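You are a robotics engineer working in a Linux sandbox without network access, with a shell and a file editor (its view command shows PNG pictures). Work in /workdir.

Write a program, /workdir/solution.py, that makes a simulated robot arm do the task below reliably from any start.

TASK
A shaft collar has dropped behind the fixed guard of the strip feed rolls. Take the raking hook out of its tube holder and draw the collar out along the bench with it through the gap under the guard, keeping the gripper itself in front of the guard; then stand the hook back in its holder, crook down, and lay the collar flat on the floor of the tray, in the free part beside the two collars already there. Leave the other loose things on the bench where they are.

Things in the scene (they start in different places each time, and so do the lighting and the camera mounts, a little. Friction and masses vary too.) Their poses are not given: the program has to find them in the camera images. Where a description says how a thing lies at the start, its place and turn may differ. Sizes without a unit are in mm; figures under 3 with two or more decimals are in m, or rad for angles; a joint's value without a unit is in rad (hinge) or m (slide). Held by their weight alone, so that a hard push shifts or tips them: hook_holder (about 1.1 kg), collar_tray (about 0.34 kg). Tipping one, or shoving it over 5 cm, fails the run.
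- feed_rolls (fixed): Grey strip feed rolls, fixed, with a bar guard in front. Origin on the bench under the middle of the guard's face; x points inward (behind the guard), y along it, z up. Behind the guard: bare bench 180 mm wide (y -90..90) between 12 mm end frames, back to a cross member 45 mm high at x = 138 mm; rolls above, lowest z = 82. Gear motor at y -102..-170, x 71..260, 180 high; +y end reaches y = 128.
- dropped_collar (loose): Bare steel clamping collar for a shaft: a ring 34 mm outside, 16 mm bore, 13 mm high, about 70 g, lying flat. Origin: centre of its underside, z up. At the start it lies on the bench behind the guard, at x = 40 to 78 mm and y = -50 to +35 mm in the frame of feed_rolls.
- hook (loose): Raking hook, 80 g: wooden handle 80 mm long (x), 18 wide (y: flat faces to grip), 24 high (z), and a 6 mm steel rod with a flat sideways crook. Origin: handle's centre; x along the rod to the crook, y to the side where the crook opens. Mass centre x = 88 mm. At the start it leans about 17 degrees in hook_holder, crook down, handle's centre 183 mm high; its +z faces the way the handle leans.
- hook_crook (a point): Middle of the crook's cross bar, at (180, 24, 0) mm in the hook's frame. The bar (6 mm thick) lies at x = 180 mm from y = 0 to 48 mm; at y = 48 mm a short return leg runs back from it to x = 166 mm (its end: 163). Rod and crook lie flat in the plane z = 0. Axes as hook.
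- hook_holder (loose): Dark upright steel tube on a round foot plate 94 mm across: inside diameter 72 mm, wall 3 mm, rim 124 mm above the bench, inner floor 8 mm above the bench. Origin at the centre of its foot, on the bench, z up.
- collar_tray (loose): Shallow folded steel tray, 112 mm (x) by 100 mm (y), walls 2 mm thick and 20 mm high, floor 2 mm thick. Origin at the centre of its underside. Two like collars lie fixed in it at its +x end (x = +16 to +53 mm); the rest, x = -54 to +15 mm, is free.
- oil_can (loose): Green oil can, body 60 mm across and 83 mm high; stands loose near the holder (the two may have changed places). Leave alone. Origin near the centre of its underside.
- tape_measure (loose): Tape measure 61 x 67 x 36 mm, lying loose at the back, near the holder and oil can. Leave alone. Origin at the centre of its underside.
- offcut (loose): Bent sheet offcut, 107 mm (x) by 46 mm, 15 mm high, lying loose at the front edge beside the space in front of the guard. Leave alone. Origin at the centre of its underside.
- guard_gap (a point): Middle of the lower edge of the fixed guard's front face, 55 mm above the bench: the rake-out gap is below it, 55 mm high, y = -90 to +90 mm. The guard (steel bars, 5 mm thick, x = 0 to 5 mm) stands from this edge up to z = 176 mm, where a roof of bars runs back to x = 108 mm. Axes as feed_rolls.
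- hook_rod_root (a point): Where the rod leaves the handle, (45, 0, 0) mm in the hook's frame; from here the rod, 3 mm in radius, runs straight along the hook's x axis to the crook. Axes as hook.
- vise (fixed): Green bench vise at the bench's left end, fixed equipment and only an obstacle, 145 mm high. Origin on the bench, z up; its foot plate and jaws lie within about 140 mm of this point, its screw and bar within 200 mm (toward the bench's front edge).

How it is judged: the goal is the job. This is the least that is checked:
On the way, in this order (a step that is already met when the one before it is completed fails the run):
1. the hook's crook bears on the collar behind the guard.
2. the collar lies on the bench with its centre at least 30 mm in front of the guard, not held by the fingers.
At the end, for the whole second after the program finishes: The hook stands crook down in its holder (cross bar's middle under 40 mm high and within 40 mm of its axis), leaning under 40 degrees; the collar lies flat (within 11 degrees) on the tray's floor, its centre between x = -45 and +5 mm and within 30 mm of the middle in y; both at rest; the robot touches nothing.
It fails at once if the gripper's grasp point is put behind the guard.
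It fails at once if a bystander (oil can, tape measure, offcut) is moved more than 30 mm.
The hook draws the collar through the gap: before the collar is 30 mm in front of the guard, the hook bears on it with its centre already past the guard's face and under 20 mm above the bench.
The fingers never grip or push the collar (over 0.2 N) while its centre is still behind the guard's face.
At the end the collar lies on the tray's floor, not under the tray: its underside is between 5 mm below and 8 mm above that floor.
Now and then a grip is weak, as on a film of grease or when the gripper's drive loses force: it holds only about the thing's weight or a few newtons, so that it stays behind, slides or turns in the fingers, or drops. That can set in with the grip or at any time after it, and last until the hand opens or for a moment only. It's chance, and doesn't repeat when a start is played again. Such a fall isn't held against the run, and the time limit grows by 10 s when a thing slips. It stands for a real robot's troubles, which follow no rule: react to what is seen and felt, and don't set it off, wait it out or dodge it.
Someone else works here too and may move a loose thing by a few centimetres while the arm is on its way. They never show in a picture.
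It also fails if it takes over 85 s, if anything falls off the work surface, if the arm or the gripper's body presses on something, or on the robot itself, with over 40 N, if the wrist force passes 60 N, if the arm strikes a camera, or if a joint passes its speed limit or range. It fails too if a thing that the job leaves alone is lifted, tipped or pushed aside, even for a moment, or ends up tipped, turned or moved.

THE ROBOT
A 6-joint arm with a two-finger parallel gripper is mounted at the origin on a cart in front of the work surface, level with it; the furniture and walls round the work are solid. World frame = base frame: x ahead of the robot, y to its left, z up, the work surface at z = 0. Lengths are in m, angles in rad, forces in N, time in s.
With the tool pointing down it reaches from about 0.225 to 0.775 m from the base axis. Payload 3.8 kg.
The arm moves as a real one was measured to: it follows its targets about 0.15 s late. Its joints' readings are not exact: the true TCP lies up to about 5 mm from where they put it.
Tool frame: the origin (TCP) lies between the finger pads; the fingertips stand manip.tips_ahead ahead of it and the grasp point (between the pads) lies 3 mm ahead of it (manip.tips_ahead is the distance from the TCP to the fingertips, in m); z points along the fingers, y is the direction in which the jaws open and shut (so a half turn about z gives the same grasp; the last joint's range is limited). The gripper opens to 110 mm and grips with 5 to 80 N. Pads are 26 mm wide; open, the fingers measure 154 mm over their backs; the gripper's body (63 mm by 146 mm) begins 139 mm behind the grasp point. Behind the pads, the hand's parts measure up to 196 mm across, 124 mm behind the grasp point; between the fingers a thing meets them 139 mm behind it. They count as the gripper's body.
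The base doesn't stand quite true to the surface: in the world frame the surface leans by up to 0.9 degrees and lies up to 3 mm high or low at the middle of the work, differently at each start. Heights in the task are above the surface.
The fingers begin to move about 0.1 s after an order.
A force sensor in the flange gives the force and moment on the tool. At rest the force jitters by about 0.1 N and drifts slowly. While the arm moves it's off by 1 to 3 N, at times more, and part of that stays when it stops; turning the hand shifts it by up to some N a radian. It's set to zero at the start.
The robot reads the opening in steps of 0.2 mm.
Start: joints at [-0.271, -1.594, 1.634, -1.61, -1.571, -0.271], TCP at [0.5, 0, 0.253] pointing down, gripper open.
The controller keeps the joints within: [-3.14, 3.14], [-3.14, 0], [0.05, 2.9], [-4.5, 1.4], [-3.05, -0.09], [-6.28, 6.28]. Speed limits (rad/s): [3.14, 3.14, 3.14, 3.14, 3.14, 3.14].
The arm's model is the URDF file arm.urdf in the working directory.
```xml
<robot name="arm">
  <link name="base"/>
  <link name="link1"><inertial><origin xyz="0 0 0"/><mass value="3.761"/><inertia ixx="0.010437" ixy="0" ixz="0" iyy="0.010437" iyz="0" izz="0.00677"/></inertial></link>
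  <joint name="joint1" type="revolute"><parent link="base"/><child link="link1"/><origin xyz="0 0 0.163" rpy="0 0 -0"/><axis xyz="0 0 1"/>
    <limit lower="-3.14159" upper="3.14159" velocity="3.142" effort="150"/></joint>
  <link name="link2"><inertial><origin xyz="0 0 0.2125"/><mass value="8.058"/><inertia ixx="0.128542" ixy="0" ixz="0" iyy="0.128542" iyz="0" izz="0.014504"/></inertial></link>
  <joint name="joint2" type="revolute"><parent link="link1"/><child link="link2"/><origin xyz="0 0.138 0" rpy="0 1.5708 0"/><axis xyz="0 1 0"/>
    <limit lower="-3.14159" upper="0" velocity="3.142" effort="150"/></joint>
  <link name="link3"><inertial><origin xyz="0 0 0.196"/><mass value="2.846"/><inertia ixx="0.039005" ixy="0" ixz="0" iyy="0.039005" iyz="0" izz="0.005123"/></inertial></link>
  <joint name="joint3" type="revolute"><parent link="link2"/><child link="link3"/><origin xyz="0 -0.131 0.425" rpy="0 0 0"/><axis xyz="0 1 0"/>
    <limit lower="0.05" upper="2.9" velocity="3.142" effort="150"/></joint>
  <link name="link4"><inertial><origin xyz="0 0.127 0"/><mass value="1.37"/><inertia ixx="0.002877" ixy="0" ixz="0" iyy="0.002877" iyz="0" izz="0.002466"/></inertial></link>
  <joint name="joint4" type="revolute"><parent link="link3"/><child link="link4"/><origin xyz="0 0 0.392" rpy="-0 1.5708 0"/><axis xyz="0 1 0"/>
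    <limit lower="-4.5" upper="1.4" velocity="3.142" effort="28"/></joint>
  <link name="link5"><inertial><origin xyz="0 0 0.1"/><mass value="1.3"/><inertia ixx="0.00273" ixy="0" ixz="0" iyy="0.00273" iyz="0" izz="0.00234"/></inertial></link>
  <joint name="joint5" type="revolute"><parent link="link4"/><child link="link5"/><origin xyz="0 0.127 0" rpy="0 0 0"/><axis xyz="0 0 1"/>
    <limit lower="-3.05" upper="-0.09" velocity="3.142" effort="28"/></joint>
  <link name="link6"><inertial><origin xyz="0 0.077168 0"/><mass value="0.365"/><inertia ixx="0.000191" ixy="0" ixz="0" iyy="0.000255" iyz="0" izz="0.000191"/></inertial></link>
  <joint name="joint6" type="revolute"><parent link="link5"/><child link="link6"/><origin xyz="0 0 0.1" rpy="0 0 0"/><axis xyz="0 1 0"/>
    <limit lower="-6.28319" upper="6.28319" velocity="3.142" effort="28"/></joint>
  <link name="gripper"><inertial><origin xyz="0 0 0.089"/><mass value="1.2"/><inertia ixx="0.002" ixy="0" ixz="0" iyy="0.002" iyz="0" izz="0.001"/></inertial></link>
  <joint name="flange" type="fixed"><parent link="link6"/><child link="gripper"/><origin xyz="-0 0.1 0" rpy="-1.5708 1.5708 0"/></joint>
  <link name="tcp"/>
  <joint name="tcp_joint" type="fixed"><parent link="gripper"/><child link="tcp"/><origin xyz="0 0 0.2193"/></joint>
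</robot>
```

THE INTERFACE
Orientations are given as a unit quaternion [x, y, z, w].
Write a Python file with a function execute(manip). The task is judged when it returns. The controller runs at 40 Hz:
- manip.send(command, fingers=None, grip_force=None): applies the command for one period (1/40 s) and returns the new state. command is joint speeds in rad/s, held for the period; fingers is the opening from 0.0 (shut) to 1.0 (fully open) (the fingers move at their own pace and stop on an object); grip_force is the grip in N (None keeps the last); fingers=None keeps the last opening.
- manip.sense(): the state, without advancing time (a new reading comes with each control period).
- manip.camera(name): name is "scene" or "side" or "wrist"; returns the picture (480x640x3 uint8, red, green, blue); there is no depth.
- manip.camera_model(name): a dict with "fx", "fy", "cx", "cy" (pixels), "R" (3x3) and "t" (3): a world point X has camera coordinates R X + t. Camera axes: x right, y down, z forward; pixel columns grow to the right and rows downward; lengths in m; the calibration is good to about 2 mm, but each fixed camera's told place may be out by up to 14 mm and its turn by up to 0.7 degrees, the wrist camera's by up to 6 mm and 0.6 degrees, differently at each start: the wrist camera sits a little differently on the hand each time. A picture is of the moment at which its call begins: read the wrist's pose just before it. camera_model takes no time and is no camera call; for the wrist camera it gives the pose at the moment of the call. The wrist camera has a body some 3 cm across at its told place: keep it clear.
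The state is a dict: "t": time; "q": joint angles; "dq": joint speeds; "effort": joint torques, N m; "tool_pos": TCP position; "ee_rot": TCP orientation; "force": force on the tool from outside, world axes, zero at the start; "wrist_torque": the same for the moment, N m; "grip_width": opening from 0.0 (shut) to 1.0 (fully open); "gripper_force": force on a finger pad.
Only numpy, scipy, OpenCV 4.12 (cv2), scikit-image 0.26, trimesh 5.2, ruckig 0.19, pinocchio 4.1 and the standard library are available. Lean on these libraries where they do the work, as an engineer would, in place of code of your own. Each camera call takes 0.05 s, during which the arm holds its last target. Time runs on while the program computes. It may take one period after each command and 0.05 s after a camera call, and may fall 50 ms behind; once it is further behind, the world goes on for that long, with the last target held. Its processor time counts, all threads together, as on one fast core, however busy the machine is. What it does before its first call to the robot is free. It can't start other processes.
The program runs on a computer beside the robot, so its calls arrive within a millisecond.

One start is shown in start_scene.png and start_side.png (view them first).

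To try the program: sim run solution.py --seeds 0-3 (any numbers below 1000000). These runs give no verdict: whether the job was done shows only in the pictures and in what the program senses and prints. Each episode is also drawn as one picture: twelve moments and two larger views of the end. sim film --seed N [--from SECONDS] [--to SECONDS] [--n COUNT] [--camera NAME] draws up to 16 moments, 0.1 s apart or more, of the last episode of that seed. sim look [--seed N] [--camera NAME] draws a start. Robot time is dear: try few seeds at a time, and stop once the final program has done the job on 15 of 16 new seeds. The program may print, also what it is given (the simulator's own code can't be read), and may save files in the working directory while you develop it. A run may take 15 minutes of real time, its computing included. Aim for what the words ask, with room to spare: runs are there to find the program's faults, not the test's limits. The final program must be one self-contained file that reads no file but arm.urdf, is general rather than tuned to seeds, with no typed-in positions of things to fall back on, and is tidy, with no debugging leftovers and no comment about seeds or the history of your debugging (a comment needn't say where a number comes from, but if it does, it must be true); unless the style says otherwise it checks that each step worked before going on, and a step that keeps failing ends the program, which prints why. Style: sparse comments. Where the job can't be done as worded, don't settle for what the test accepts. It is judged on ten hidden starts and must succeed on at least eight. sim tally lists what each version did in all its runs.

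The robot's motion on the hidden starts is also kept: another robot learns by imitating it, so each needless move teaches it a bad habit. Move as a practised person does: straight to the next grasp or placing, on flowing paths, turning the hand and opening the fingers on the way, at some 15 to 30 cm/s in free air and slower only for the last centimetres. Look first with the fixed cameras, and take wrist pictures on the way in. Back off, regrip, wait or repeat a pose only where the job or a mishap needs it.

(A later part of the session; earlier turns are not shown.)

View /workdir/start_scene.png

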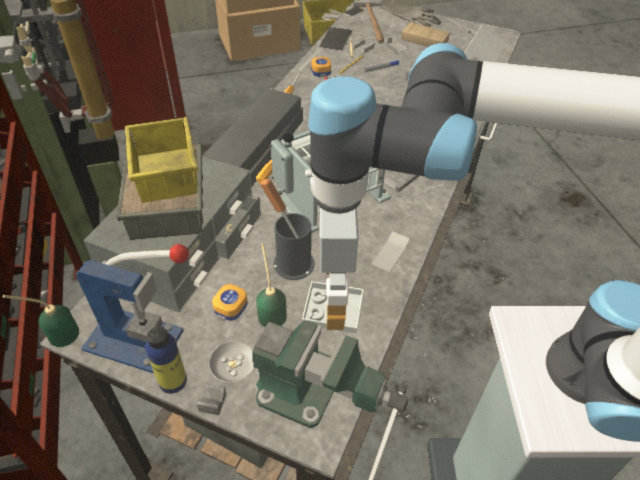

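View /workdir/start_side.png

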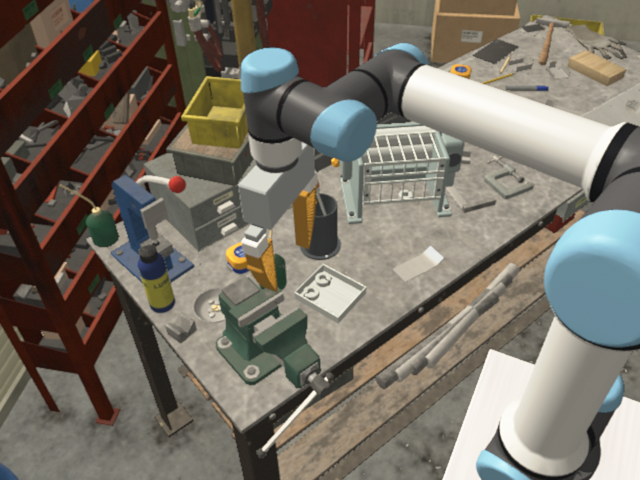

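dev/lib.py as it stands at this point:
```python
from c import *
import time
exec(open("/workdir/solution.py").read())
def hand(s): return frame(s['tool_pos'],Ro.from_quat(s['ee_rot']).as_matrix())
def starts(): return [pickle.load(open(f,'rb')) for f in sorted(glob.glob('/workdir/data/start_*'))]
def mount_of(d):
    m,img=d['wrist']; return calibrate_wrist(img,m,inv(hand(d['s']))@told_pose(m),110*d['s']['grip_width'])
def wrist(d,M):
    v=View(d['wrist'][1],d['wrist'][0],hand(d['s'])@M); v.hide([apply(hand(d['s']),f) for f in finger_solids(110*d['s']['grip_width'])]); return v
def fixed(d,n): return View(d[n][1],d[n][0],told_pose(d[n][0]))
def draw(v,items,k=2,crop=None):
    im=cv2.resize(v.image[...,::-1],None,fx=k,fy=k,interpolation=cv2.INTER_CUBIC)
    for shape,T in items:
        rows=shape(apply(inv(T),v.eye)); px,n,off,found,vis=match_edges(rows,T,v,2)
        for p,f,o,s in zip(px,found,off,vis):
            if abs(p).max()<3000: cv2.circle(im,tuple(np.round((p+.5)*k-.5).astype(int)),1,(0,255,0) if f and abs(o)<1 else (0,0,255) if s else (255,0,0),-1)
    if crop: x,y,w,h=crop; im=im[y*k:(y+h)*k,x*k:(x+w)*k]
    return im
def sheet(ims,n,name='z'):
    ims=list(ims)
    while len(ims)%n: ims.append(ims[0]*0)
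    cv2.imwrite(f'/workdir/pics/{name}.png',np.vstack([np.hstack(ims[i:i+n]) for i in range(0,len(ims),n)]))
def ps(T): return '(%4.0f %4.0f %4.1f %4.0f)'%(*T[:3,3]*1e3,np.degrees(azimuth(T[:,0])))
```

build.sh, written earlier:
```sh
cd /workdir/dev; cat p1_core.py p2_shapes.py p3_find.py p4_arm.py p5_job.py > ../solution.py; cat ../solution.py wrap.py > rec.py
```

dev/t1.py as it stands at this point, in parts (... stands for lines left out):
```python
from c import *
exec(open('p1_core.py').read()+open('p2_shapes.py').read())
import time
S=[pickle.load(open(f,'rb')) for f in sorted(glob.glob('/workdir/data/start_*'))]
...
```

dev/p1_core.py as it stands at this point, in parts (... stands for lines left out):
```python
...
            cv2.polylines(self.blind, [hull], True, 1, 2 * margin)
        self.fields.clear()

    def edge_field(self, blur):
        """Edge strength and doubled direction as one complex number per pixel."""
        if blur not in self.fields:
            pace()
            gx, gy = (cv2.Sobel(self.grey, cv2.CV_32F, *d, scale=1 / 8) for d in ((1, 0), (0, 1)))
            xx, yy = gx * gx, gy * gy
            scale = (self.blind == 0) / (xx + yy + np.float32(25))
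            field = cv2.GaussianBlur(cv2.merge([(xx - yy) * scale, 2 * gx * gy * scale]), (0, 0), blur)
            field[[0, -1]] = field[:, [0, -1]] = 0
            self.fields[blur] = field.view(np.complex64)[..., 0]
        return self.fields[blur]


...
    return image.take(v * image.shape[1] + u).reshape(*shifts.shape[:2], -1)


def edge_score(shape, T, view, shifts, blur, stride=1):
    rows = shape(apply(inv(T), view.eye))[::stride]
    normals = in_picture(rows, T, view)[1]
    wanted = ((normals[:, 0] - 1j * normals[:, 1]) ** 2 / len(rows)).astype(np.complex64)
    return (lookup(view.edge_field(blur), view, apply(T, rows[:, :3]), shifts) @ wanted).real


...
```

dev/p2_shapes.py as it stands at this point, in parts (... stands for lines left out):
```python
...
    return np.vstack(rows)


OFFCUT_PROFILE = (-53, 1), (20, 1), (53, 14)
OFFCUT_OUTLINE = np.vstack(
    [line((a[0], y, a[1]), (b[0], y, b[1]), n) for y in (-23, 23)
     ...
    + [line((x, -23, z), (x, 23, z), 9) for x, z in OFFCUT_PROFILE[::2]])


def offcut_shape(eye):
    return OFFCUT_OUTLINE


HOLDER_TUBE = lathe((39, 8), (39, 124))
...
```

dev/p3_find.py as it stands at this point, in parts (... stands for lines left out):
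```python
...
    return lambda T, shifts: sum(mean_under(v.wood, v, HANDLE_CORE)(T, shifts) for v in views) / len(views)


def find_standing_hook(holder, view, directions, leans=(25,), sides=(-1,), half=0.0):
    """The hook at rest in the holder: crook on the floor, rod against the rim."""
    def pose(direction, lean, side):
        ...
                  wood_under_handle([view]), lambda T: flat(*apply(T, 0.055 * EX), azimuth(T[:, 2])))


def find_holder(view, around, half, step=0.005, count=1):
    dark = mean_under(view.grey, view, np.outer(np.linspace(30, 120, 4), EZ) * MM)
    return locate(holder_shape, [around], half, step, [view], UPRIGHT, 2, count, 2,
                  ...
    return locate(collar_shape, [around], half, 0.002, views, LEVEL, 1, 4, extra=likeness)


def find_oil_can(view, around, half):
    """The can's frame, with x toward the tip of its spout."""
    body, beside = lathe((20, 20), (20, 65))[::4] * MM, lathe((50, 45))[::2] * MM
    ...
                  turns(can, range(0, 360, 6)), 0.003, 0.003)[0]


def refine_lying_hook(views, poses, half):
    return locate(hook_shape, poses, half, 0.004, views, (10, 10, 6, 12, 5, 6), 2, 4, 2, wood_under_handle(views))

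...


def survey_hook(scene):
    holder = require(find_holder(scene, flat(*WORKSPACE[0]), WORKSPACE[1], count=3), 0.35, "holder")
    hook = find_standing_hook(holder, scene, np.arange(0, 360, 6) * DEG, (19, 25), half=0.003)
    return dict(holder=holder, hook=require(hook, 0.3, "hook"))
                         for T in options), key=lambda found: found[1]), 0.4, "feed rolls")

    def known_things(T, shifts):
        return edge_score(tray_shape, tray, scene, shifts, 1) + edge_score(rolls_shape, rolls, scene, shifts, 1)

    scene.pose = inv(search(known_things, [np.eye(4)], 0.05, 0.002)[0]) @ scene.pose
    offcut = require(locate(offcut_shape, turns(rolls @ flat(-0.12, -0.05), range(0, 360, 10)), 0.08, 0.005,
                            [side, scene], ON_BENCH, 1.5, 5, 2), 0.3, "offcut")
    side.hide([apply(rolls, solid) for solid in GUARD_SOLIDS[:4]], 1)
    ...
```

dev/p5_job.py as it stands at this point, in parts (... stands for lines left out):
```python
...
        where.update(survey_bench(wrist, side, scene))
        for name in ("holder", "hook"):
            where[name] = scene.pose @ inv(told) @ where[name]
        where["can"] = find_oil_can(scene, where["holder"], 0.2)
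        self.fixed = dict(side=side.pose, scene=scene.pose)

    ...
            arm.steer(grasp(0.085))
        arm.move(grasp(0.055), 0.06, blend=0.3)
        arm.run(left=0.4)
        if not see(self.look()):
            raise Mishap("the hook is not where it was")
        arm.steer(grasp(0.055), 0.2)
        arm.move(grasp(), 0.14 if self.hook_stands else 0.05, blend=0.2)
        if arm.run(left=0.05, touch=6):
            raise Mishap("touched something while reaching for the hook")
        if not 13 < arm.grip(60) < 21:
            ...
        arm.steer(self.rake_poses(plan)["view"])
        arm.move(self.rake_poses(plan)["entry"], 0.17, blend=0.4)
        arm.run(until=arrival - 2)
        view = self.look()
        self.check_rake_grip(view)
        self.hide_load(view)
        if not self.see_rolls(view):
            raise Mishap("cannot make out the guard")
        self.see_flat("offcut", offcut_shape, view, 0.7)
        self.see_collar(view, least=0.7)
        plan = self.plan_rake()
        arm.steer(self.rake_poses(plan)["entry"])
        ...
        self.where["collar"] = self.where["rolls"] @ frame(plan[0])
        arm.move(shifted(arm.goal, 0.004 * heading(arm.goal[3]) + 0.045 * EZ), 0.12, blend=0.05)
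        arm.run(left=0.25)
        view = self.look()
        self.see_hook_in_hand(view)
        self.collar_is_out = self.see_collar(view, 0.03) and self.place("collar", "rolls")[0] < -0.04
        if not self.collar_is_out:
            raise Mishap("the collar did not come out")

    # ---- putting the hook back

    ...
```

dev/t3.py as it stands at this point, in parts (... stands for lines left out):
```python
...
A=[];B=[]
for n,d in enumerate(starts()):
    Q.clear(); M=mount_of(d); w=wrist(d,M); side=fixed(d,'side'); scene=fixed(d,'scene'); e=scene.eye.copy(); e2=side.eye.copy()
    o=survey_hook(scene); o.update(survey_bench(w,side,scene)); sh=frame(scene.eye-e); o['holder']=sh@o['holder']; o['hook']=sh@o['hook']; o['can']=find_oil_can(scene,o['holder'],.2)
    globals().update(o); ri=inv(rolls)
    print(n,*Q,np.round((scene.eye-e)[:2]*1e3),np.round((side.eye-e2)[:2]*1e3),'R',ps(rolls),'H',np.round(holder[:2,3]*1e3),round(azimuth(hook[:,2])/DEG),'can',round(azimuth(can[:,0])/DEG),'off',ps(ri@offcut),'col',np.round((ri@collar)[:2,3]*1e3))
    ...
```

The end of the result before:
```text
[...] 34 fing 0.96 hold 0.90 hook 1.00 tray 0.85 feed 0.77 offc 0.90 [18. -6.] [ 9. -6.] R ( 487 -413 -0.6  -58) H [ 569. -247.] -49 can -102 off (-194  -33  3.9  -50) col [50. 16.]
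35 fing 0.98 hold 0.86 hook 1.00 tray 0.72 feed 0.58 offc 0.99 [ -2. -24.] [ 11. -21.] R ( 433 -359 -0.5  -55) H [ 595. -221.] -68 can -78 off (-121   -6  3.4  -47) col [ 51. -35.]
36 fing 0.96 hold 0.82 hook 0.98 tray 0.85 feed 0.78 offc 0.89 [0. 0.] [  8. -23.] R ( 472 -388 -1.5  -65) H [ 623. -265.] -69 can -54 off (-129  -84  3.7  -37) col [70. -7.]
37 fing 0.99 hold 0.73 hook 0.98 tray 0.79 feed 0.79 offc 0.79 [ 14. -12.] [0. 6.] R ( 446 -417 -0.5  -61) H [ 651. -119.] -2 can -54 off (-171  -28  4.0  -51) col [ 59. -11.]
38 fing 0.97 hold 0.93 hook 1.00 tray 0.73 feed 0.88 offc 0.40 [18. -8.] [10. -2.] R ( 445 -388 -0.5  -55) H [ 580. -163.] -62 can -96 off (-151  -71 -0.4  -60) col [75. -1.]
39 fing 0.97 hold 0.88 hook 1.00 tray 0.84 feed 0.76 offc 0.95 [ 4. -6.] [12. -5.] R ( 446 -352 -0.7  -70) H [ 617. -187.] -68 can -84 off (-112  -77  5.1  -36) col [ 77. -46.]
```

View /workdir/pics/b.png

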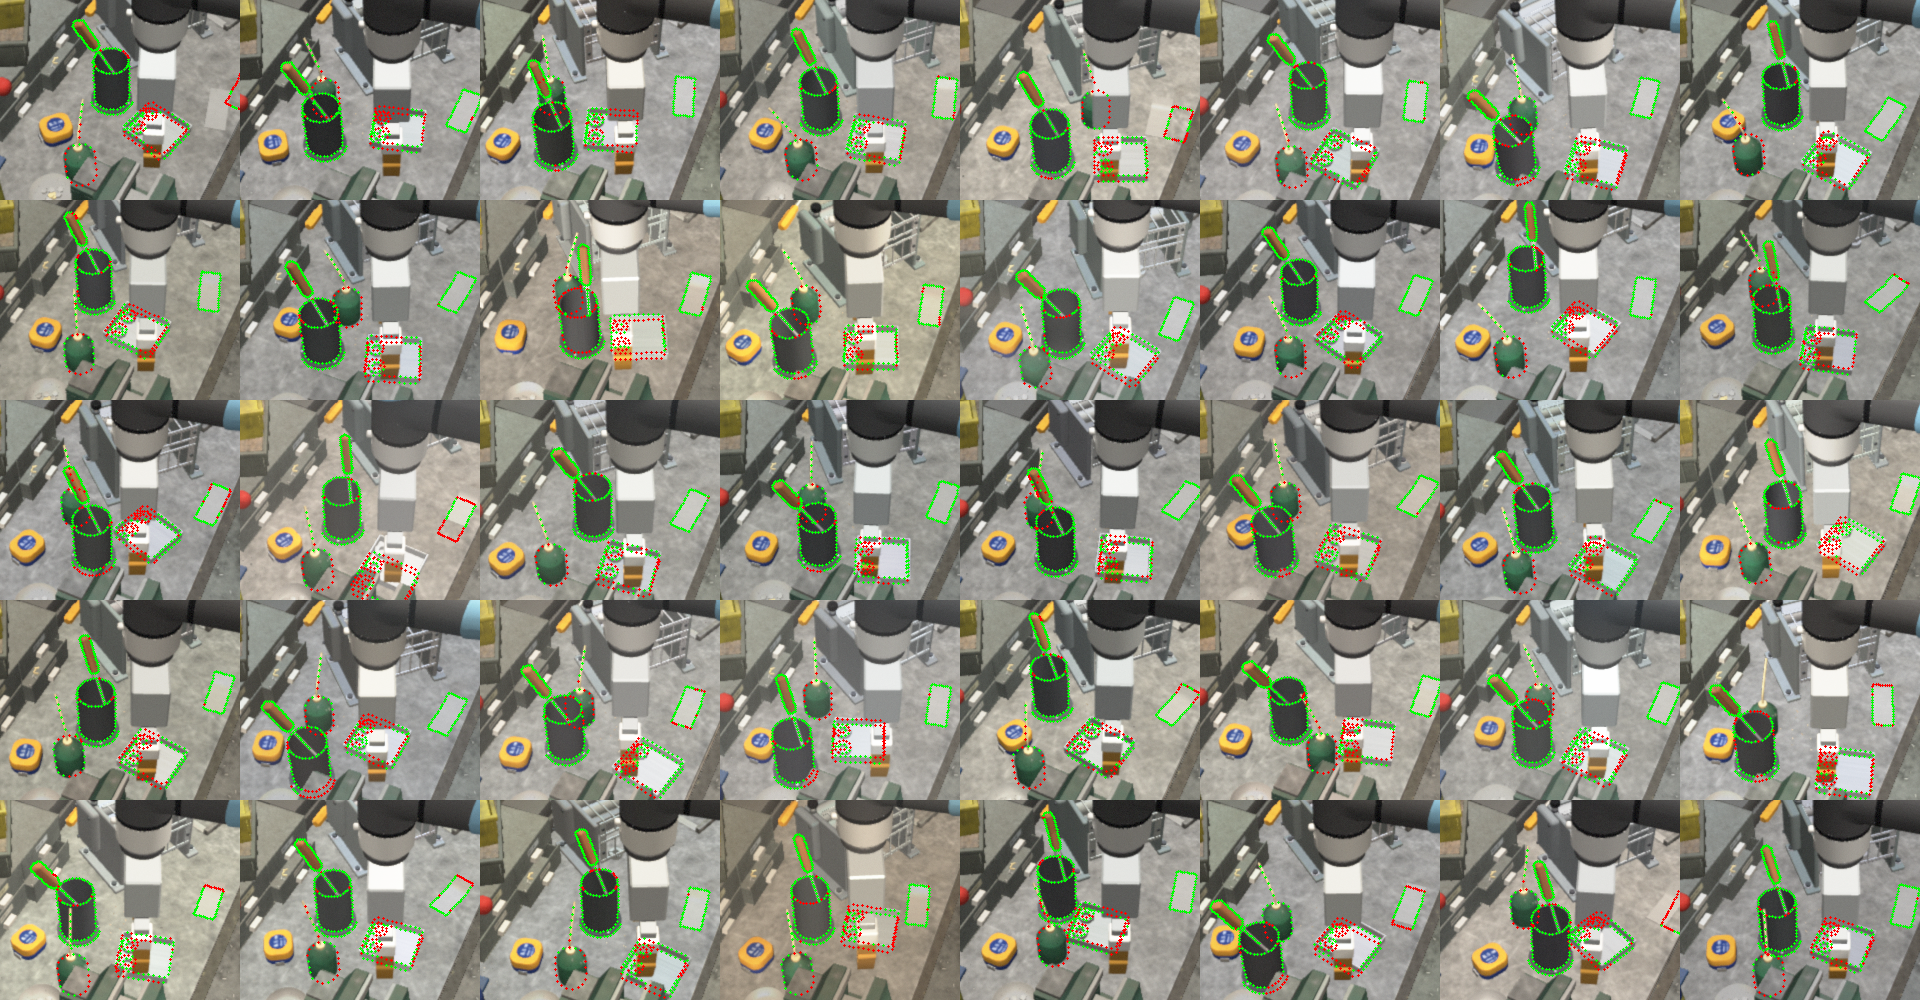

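```bash
cd /workdir/dev; python - <<'E'
def rep(a,b,n=1):
    global s
    assert s.count(a)==n,(a,s.count(a)); s=s.replace(a,b)
s=open('p1_core.py').read()
rep('''    def edge_field(self, blur):
        """Edge strength and doubled direction as one complex number per pixel."""
        if blur not in self.fields:''','''    def edge_field(self, blur, contrast):
        """Edge strength, which saturates above `contrast`, and doubled direction as complex numbers."""
        if (blur, contrast) not in self.fields:''')
rep("np.float32(25)","np.float32(contrast ** 2)")
rep("self.fields[blur]","self.fields[blur, contrast]",2)
rep("view, shifts, blur, stride=1):","view, shifts, blur, stride=1, contrast=5):")
rep("view.edge_field(blur)","view.edge_field(blur, contrast)")
open('p1_core.py','w').write(s)
s=open('p2_shapes.py').read()
i=s.index('OFFCUT_PROFILE ='); j=s.index('\n\ndef offcut_shape')
s=s[:i]+'''OFFCUT_SIDES = ([np.vstack([line((-53, y, 1), (20, y, 1), 8), line((20, y, 1), (53, y, 14), 4)]) for y in (-23, 23)]
                + [line((x, -23, z), (x, 23, z), 8) for x, z in ((-53, 1), (53, 14))])
OFFCUT_OUTLINE = np.vstack(OFFCUT_SIDES)
'''+s[j:]
open('p2_shapes.py','w').write(s)
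s=open('p3_find.py').read()
i=s.index('def find_oil_can'); j=s.index('def refine_lying')
s=s[:i]+'''def find_offcut(views, rolls):
    """Its edges are faint, so all four sides must show; one strong line, like the bench's edge, won't do."""
    def score(T, shifts):
        return sum(np.sqrt(edge_score(lambda eye: side, T, view, shifts, 1.5, 2, 2).clip(0, 0.25))
                   for view in views for side in OFFCUT_SIDES)

    options = search(score, turns(rolls @ flat(-0.13, -0.04), range(0, 180, 7)), (0.09, 0.09), 0.005, 3)
    return max((locate(offcut_shape, turns(T, (-3, 3, 177, 183)), 0.008, 0.004, views, ON_BENCH) for T in options),
               key=lambda found: found[1])


def find_oil_can(view, around):
    """The can's frame, with x toward the tip of its spout, and how well its colours match."""
    body, beside = lathe((20, 20), (20, 65))[::4] * MM, lathe((50, 45))[::2] * MM
    cap = np.outer((88, 93), EZ) * MM
    brass = view.colour((15, 40, 170), (32, 150, 255))

    def score(T, shifts):
        return (mean_under(view.green, view, body)(T, shifts) - 0.5 * mean_under(view.green, view, beside)(T, shifts)
                + mean_under(brass, view, cap)(T, shifts)) / 2

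    can = search(score, [around], 0.2, 0.005)[0]
    match = score(can, grid((0, 0), 0, 1)).item()
    can = fit(lambda eye: silhouette(CAN_SOLID, eye, 40, inside=-1), can, (4, 4, 1, 0.3, 0.3, 0.01), [view], (5, 3))[0]
    pixels_per_mm = view.K[0, 0] * MM / np.linalg.norm(apply(can, 0.14 * EZ) - view.eye)
    red, _, blue = cv2.split(view.image.astype(np.float32))
    width = 2 * round(3.5 * pixels_per_mm) + 1
    streaks = cv2.morphologyEx(red - 0.6 * blue, cv2.MORPH_TOPHAT, np.ones((width, width))).clip(0, 40)
    streaks[view.blind > 0] = 0
    cv2.circle(streaks, np.round(view.project(apply(can, cap[0]))).astype(int), round(15 * pixels_per_mm), 0, -1)
    spout = mean_under(cv2.GaussianBlur(streaks, (0, 0), 2 * pixels_per_mm), view, SPOUT[3:, :3])
    return search(spout, turns(can, range(0, 360, 6)), 0.003, 0.003)[0], match


'''+s[j:]
i=s.index('    offcut = require'); j=s.index('    side.hide')
s=s[:i]+'''    offcut = find_offcut([side, scene], rolls)[0]
'''+s[j:]
rep('''        return edge_score(tray_shape, tray, scene, shifts, 1) + edge_score(rolls_shape, rolls, scene, shifts, 1)
''','''        return (edge_score(tray_shape, tray, scene, shifts, 1) + edge_score(rolls_shape, rolls, scene, shifts, 1)
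                - 25 * np.sum(shifts ** 2, axis=-1))
''')
open('p3_find.py','w').write(s)
s=open('p5_job.py').read()
rep('find_oil_can(scene, where["holder"], 0.2)','find_oil_can(scene, where["holder"])[0]')
rep('''        if not see(self.look()):
            raise Mishap("the hook is not where it was")
        arm.steer(grasp(0.055), 0.2)
        arm.move(grasp(), 0.14 if self.hook_stands else 0.05, blend=0.2)
''','''        view = self.look()
        if not see(view):
            raise Mishap("the hook is not where it was")
        arm.steer(grasp(0.055), 0.2)
        arm.move(grasp(), 0.14 if self.hook_stands else 0.05, blend=0.2)
        self.update("can", find_oil_can(view, where["holder"]), 0.7)
''')
rep('''        self.see_flat("offcut", offcut_shape, view, 0.7)
''','''        if not self.see_flat("offcut", offcut_shape, view, 0.7):
            self.update("offcut", find_offcut([view], self.where["rolls"]), 0.65)
''')
open('p5_job.py','w').write(s)
E
sh build.sh; sed -i "s/find_oil_can(scene,o\['holder'\],.2)/find_oil_can(scene,o['holder'])[0]; t0=time.time(); Q.append('off %.2f'%find_offcut([side,scene],o['rolls'])[1]); Q.append('%.2fs'%(time.time()-t0))/" t3.py; OMP_NUM_THREADS=1 python t3.py | cut -d' ' -f1,12-; cat > t8.py <<'E'
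from lib import *
o=[]
for f in sorted(glob.glob('../data/run_*')):
    L=pickle.load(open(f,'rb')); F=L['fits']
    a=[x for x in F if x[1]=='find_standing_hook' and x[4][0][1]['fx']<500][1]; H=[x for x in F if x[1]=='find_holder' and x[0]<=a[0]][-1][2]
    im,m,pose,b,_=a[4][0]; v=View(im,m,pose,b); t0=time.time(); T,q=find_oil_can(v,H); t0=time.time()-t0
    o.append(cv2.resize(draw(v,[(lambda e:np.vstack([SPOUT,silhouette(CAN_SOLID,e,30)]),T)],2),None,fx=.3,fy=.3,interpolation=cv2.INTER_AREA))
    r=[x for x in F if x[1]=='see_rolls']
    if r:
        im,m,pose,b,_=r[0][4][0]; v=View(im,m,pose,b); O,q2=find_offcut([v],r[0][2]); print(f,ps(T),round(q,2),round(t0,2),'off',ps(O),round(q2,2),[ps(x[2]) for x in F if x[1]=='see_flat'][0])
sheet(o,4)
E
OMP_NUM_THREADS=1 python t8.py
```

View /workdir/pics/z.png

View /workdir/pics/a.png

```text
0 off 0.34 0.13s [6. 0.] [ 16. -18.] R ( 456 -435 -1.0  -57) H [ 592. -281.] -8 can -96 off (-155 -125 -1.0  -58) col [ 73. -40.]
1 off 0.51 0.15s [ -4. -10.] [3. 5.] R ( 446 -369 -0.8  -62) H [ 640. -175.] -20 can -54 off (-139   77  0.9  145) col [54. 30.]
2 off 0.31 0.10s [6. 4.] [ 7. -9.] R ( 480 -386 -1.4  -70) H [ 633. -152.] -62 can -78 off (-149  -53  0.1   69) col [77. -1.]
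3 off 0.69 0.12s [ 10. -14.] [ 5. 18.] R ( 442 -342 -0.2  -66) H [ 608. -233.] -50 can -24 off (-109  -72 -1.5  146) col [ 66. -11.]
4 off 0.82 0.14s [ 6. -4.] [20. -3.] R ( 460 -351 -0.1  -69) H [ 610. -151.] -44 can -60 off (-125  -45  1.4  146) col [53. 12.]
5 off 0.44 0.17s [8. 2.] [10. 10.] R ( 486 -413 -0.5  -63) H [ 595. -273.] -14 can -60 off (-200  -96 -0.1  129) col [ 55. -34.]
6 off 0.42 0.12s [4. 8.] [1. 1.] R ( 474 -367 -0.3  -57) H [ 636. -134.] -13 can -78 off (-149 -122 -0.5  130) col [54. -2.]
7 off 0.21 0.14s [-4.  0.] [ 2. -9.] R ( 431 -406 -0.5  -56) H [ 585. -270.] -74 can -36 off (-103   -1 -0.1  118) col [64. 29.]
8 off 0.38 0.14s [24.  4.] [-5. -8.] R ( 456 -418 -0.9  -67) H [ 613. -290.] -37 can -84 off (-179  -89 -1.3  133) col [ 49. -40.]
9 off 0.99 0.15s [  4. -26.] [ 15. -18.] R ( 454 -410 -1.0  -67) H [ 627. -177.] -38 can -36 off (-132  -84  3.1  -56) col [ 66. -34.]
10 off 0.85 0.15s [ 2. -8.] [-3. 34.] R ( 472 -371  0.5  -69) H [ 579. -170.] -96 can -120 off (-146 -101  3.0  -42) col [ 45. -19.]
11 off 0.66 0.13s [  8. -10.] [-10.   9.] R ( 431 -346 -0.1  -61) H [ 633. -146.] -13 can -42 off (-123  -49  1.3  137) col [ 72. -42.]
12 off 0.30 0.12s [-6.  2.] [ 5. 18.] R ( 421 -330 -0.3  -72) H [ 606. -176.] 4 can -66 off (-172   21  0.3   40) col [46. -7.]
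13 off 0.29 0.15s [10. -8.] [-7. -1.] R ( 456 -415 -0.0  -61) H [ 619. -270.] -25 can -48 off (-183  -65 -0.5  -55) col [57. 35.]
14 off 0.46 0.10s [ 10. -14.] [ 8. -2.] R ( 448 -427 -0.5  -60) H [ 605. -306.] -91 can -24 off (-195  -48  0.4  -55) col [65.  5.]
15 off 0.46 0.10s [ 0. 20.] [-3.  6.] R ( 442 -419 -0.7  -58) H [ 612. -180.] -76 can -36 off (-178  -48 -0.5  125) col [ 42. -40.]
16 off 0.35 0.10s [14. -6.] [3. 6.] R ( 444 -326 -0.0  -68) H [ 588. -141.] -50 can -66 off (-133   66 -0.2  119) col [50.  8.]
17 off 0.69 0.12s [22. -2.] [ 14. -14.] R ( 433 -401 -1.0  -60) H [ 608. -218.] -84 can -66 off (-150  -20  0.6  126) col [ 58. -28.]
18 off 0.44 0.11s [14. -6.] [-4.  5.] R ( 479 -383 -0.6  -69) H [ 568. -251.] -2 can -60 off (-200  -78 -1.1  132) col [ 61. -45.]
19 off 0.46 0.14s [16.  4.] [ 14. -26.] R ( 478 -372 -1.4  -70) H [ 606. -144.] -2 can -90 off (-169   49  0.7 -117) col [ 67. -46.]
20 off 0.96 0.14s [12.  2.] [  7. -10.] R ( 462 -420 -0.9  -59) H [ 616. -159.] -44 can -102 off (-147  -69  1.5  -67) col [65. -4.]
21 off 0.62 0.15s [ 14. -18.] [ -2. -18.] R ( 445 -334 -1.0  -62) H [ 641. -143.] -20 can -72 off ( -90  -78  0.9  121) col [62. 18.]
22 off 0.39 0.32s [  4. -18.] [ 2. 25.] R ( 476 -396  0.3  -69) H [ 611. -227.] -25 can -66 off (-167    3  0.9  -57) col [75. -7.]
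23 off 0.71 0.15s [12. -2.] [5. 2.] R ( 456 -366 -0.4  -68) H [ 592. -214.] -62 can -54 off ( -96 -121  1.5  140) col [47. 20.]
24 off 0.29 0.14s [  0. -22.] [ 28. -21.] R ( 445 -408 -0.6  -58) H [ 589. -217.] -68 can -66 off ( -77  -29  0.7   36) col [63. 27.]
25 off 1.00 0.13s [6. 8.] [ 9. -2.] R ( 445 -327 -1.0  -69) H [634. -96.] -14 can -108 off (-103  -75  0.6  -52) col [44. 17.]
26 off 0.33 0.13s [  6. -20.] [-1.  3.] R ( 449 -370 -0.2  -62) H [ 635. -184.] -20 can -108 off (-126 -102 -1.2  128) col [42. 12.]
27 off 0.35 0.18s [20.  2.] [13.  7.] R ( 437 -352 -0.1  -56) H [ 662. -111.] -69 can -84 off (-118  -96 -0.2  129) col [53.  0.]
28 off 0.56 0.18s [ 14. -16.] [  6. -15.] R ( 451 -363 -1.2  -64) H [ 630. -274.] -62 can -90 off (-125  -45  0.4  120) col [44. -1.]
29 off 0.26 0.18s [ 4. 14.] [20. -4.] R ( 428 -407 -1.2  -57) H [ 627. -213.] 10 can -48 off (-105   -3 -0.1  108) col [70. 17.]
30 off 0.29 0.18s [16. -2.] [10.  7.] R ( 454 -361 -0.5  -65) H [ 622. -157.] -8 can -54 off (-120  -40  0.7   44) col [ 69. -12.]
31 off 0.35 0.20s [ -4. -20.] [11. -4.] R ( 457 -350 -0.6  -69) H [ 632. -139.] -8 can -96 off (-124 -104 -1.8  135) col [44. 33.]
32 off 0.62 0.18s [ 6. -4.] [ 8. -9.] R ( 450 -390 -0.0  -56) H [ 630. -218.] 10 can -90 off (-148  -39  0.9  127) col [73.  1.]
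33 off 0.75 0.14s [-14. -14.] [12. 12.] R ( 455 -432 -0.1  -62) H [ 608. -246.] -25 can -54 off (-157  -41  1.4  -67) col [ 66. -31.]
34 off 0.90 0.13s [18. -6.] [ 9. -6.] R ( 487 -413 -0.6  -58) H [ 569. -247.] -49 can -102 off (-193  -33  3.2  -50) col [50. 16.]
35 off 0.74 0.12s [ -2. -24.] [ 11. -21.] R ( 433 -359 -0.5  -55) H [ 595. -221.] -68 can -66 off (-128    1  2.1  135) col [ 51. -35.]
36 off 0.45 0.13s [0. 0.] [  8. -23.] R ( 472 -388 -1.5  -65) H [ 623. -265.] -69 can -54 off (-158 -110  0.2  132) col [70. -7.]
37 off 0.34 0.11s [ 14. -12.] [0. 6.] R ( 446 -417 -0.5  -61) H [ 651. -119.] -2 can -54 off (-118 -142 -0.7  127) col [ 59. -11.]
38 off 0.59 0.18s [18. -8.] [10. -2.] R ( 445 -388 -0.5  -55) H [ 580. -163.] -62 can -96 off (-126  -48  1.0  116) col [75. -1.]
39 off 0.45 0.18s [ 4. -6.] [12. -5.] R ( 446 -352 -0.7  -70) H [ 617. -187.] -68 can -84 off (-196  -22 -1.2  136) col [ 77. -46.]
../data/run_0.5114.pkl ( 632 -119 -2.8  -30) 0.82 0.05 off ( 264 -270 -5.7   54) 0.22 ( 320 -280 -5.1 -116)
../data/run_0.5138.pkl ( 641 -213 -2.2  -66) 0.64 0.03 off ( 378 -369 -0.7  -39) 0.2 ( 329 -309 -0.7 -129)
../data/run_0.5190.pkl ( 604 -253  0.6  -48) 0.93 0.02 off ( 347 -304 -1.0   73) 0.4 ( 354 -282 -1.3 -107)
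../data/run_0.5248.pkl ( 635  -96  1.2  -78) 0.5 0.02 off ( 353 -324  0.2   64) 0.24 ( 484 -188  1.4  -44)
../data/run_0.5258.pkl ( 650 -281 -0.9 -102) 0.88 0.03 off ( 276 -318 -4.3  176) 0.3 ( 354 -285 -3.4  -92)
../data/run_0.5265.pkl ( 650 -107  0.5  -42) 0.74 0.03 off ( 355 -313  3.1   80) 0.8 ( 354 -318  3.2 -100)
../data/run_0.5318.pkl ( 636 -101  1.7  -90) 0.62 0.05 off ( 307 -283  1.1   66) 0.37 ( 359 -266  4.1 -103)
../data/run_0.5423.pkl ( 612 -252 -1.3  -18) 0.88 0.04 off ( 280 -303  0.9  158) 0.42 ( 323 -278  1.6 -115)
../data/run_0.5527.pkl ( 610 -265 -0.1  -12) 0.62 0.02 off ( 275 -354 -1.0   66) 0.32 ( 354 -291 -0.1 -110)
../data/run_0.5573.pkl ( 633  -82 -0.6  -72) 0.53 0.03 off ( 248 -286  3.1   55) 0.26 ( 351 -268  1.8 -100)
```

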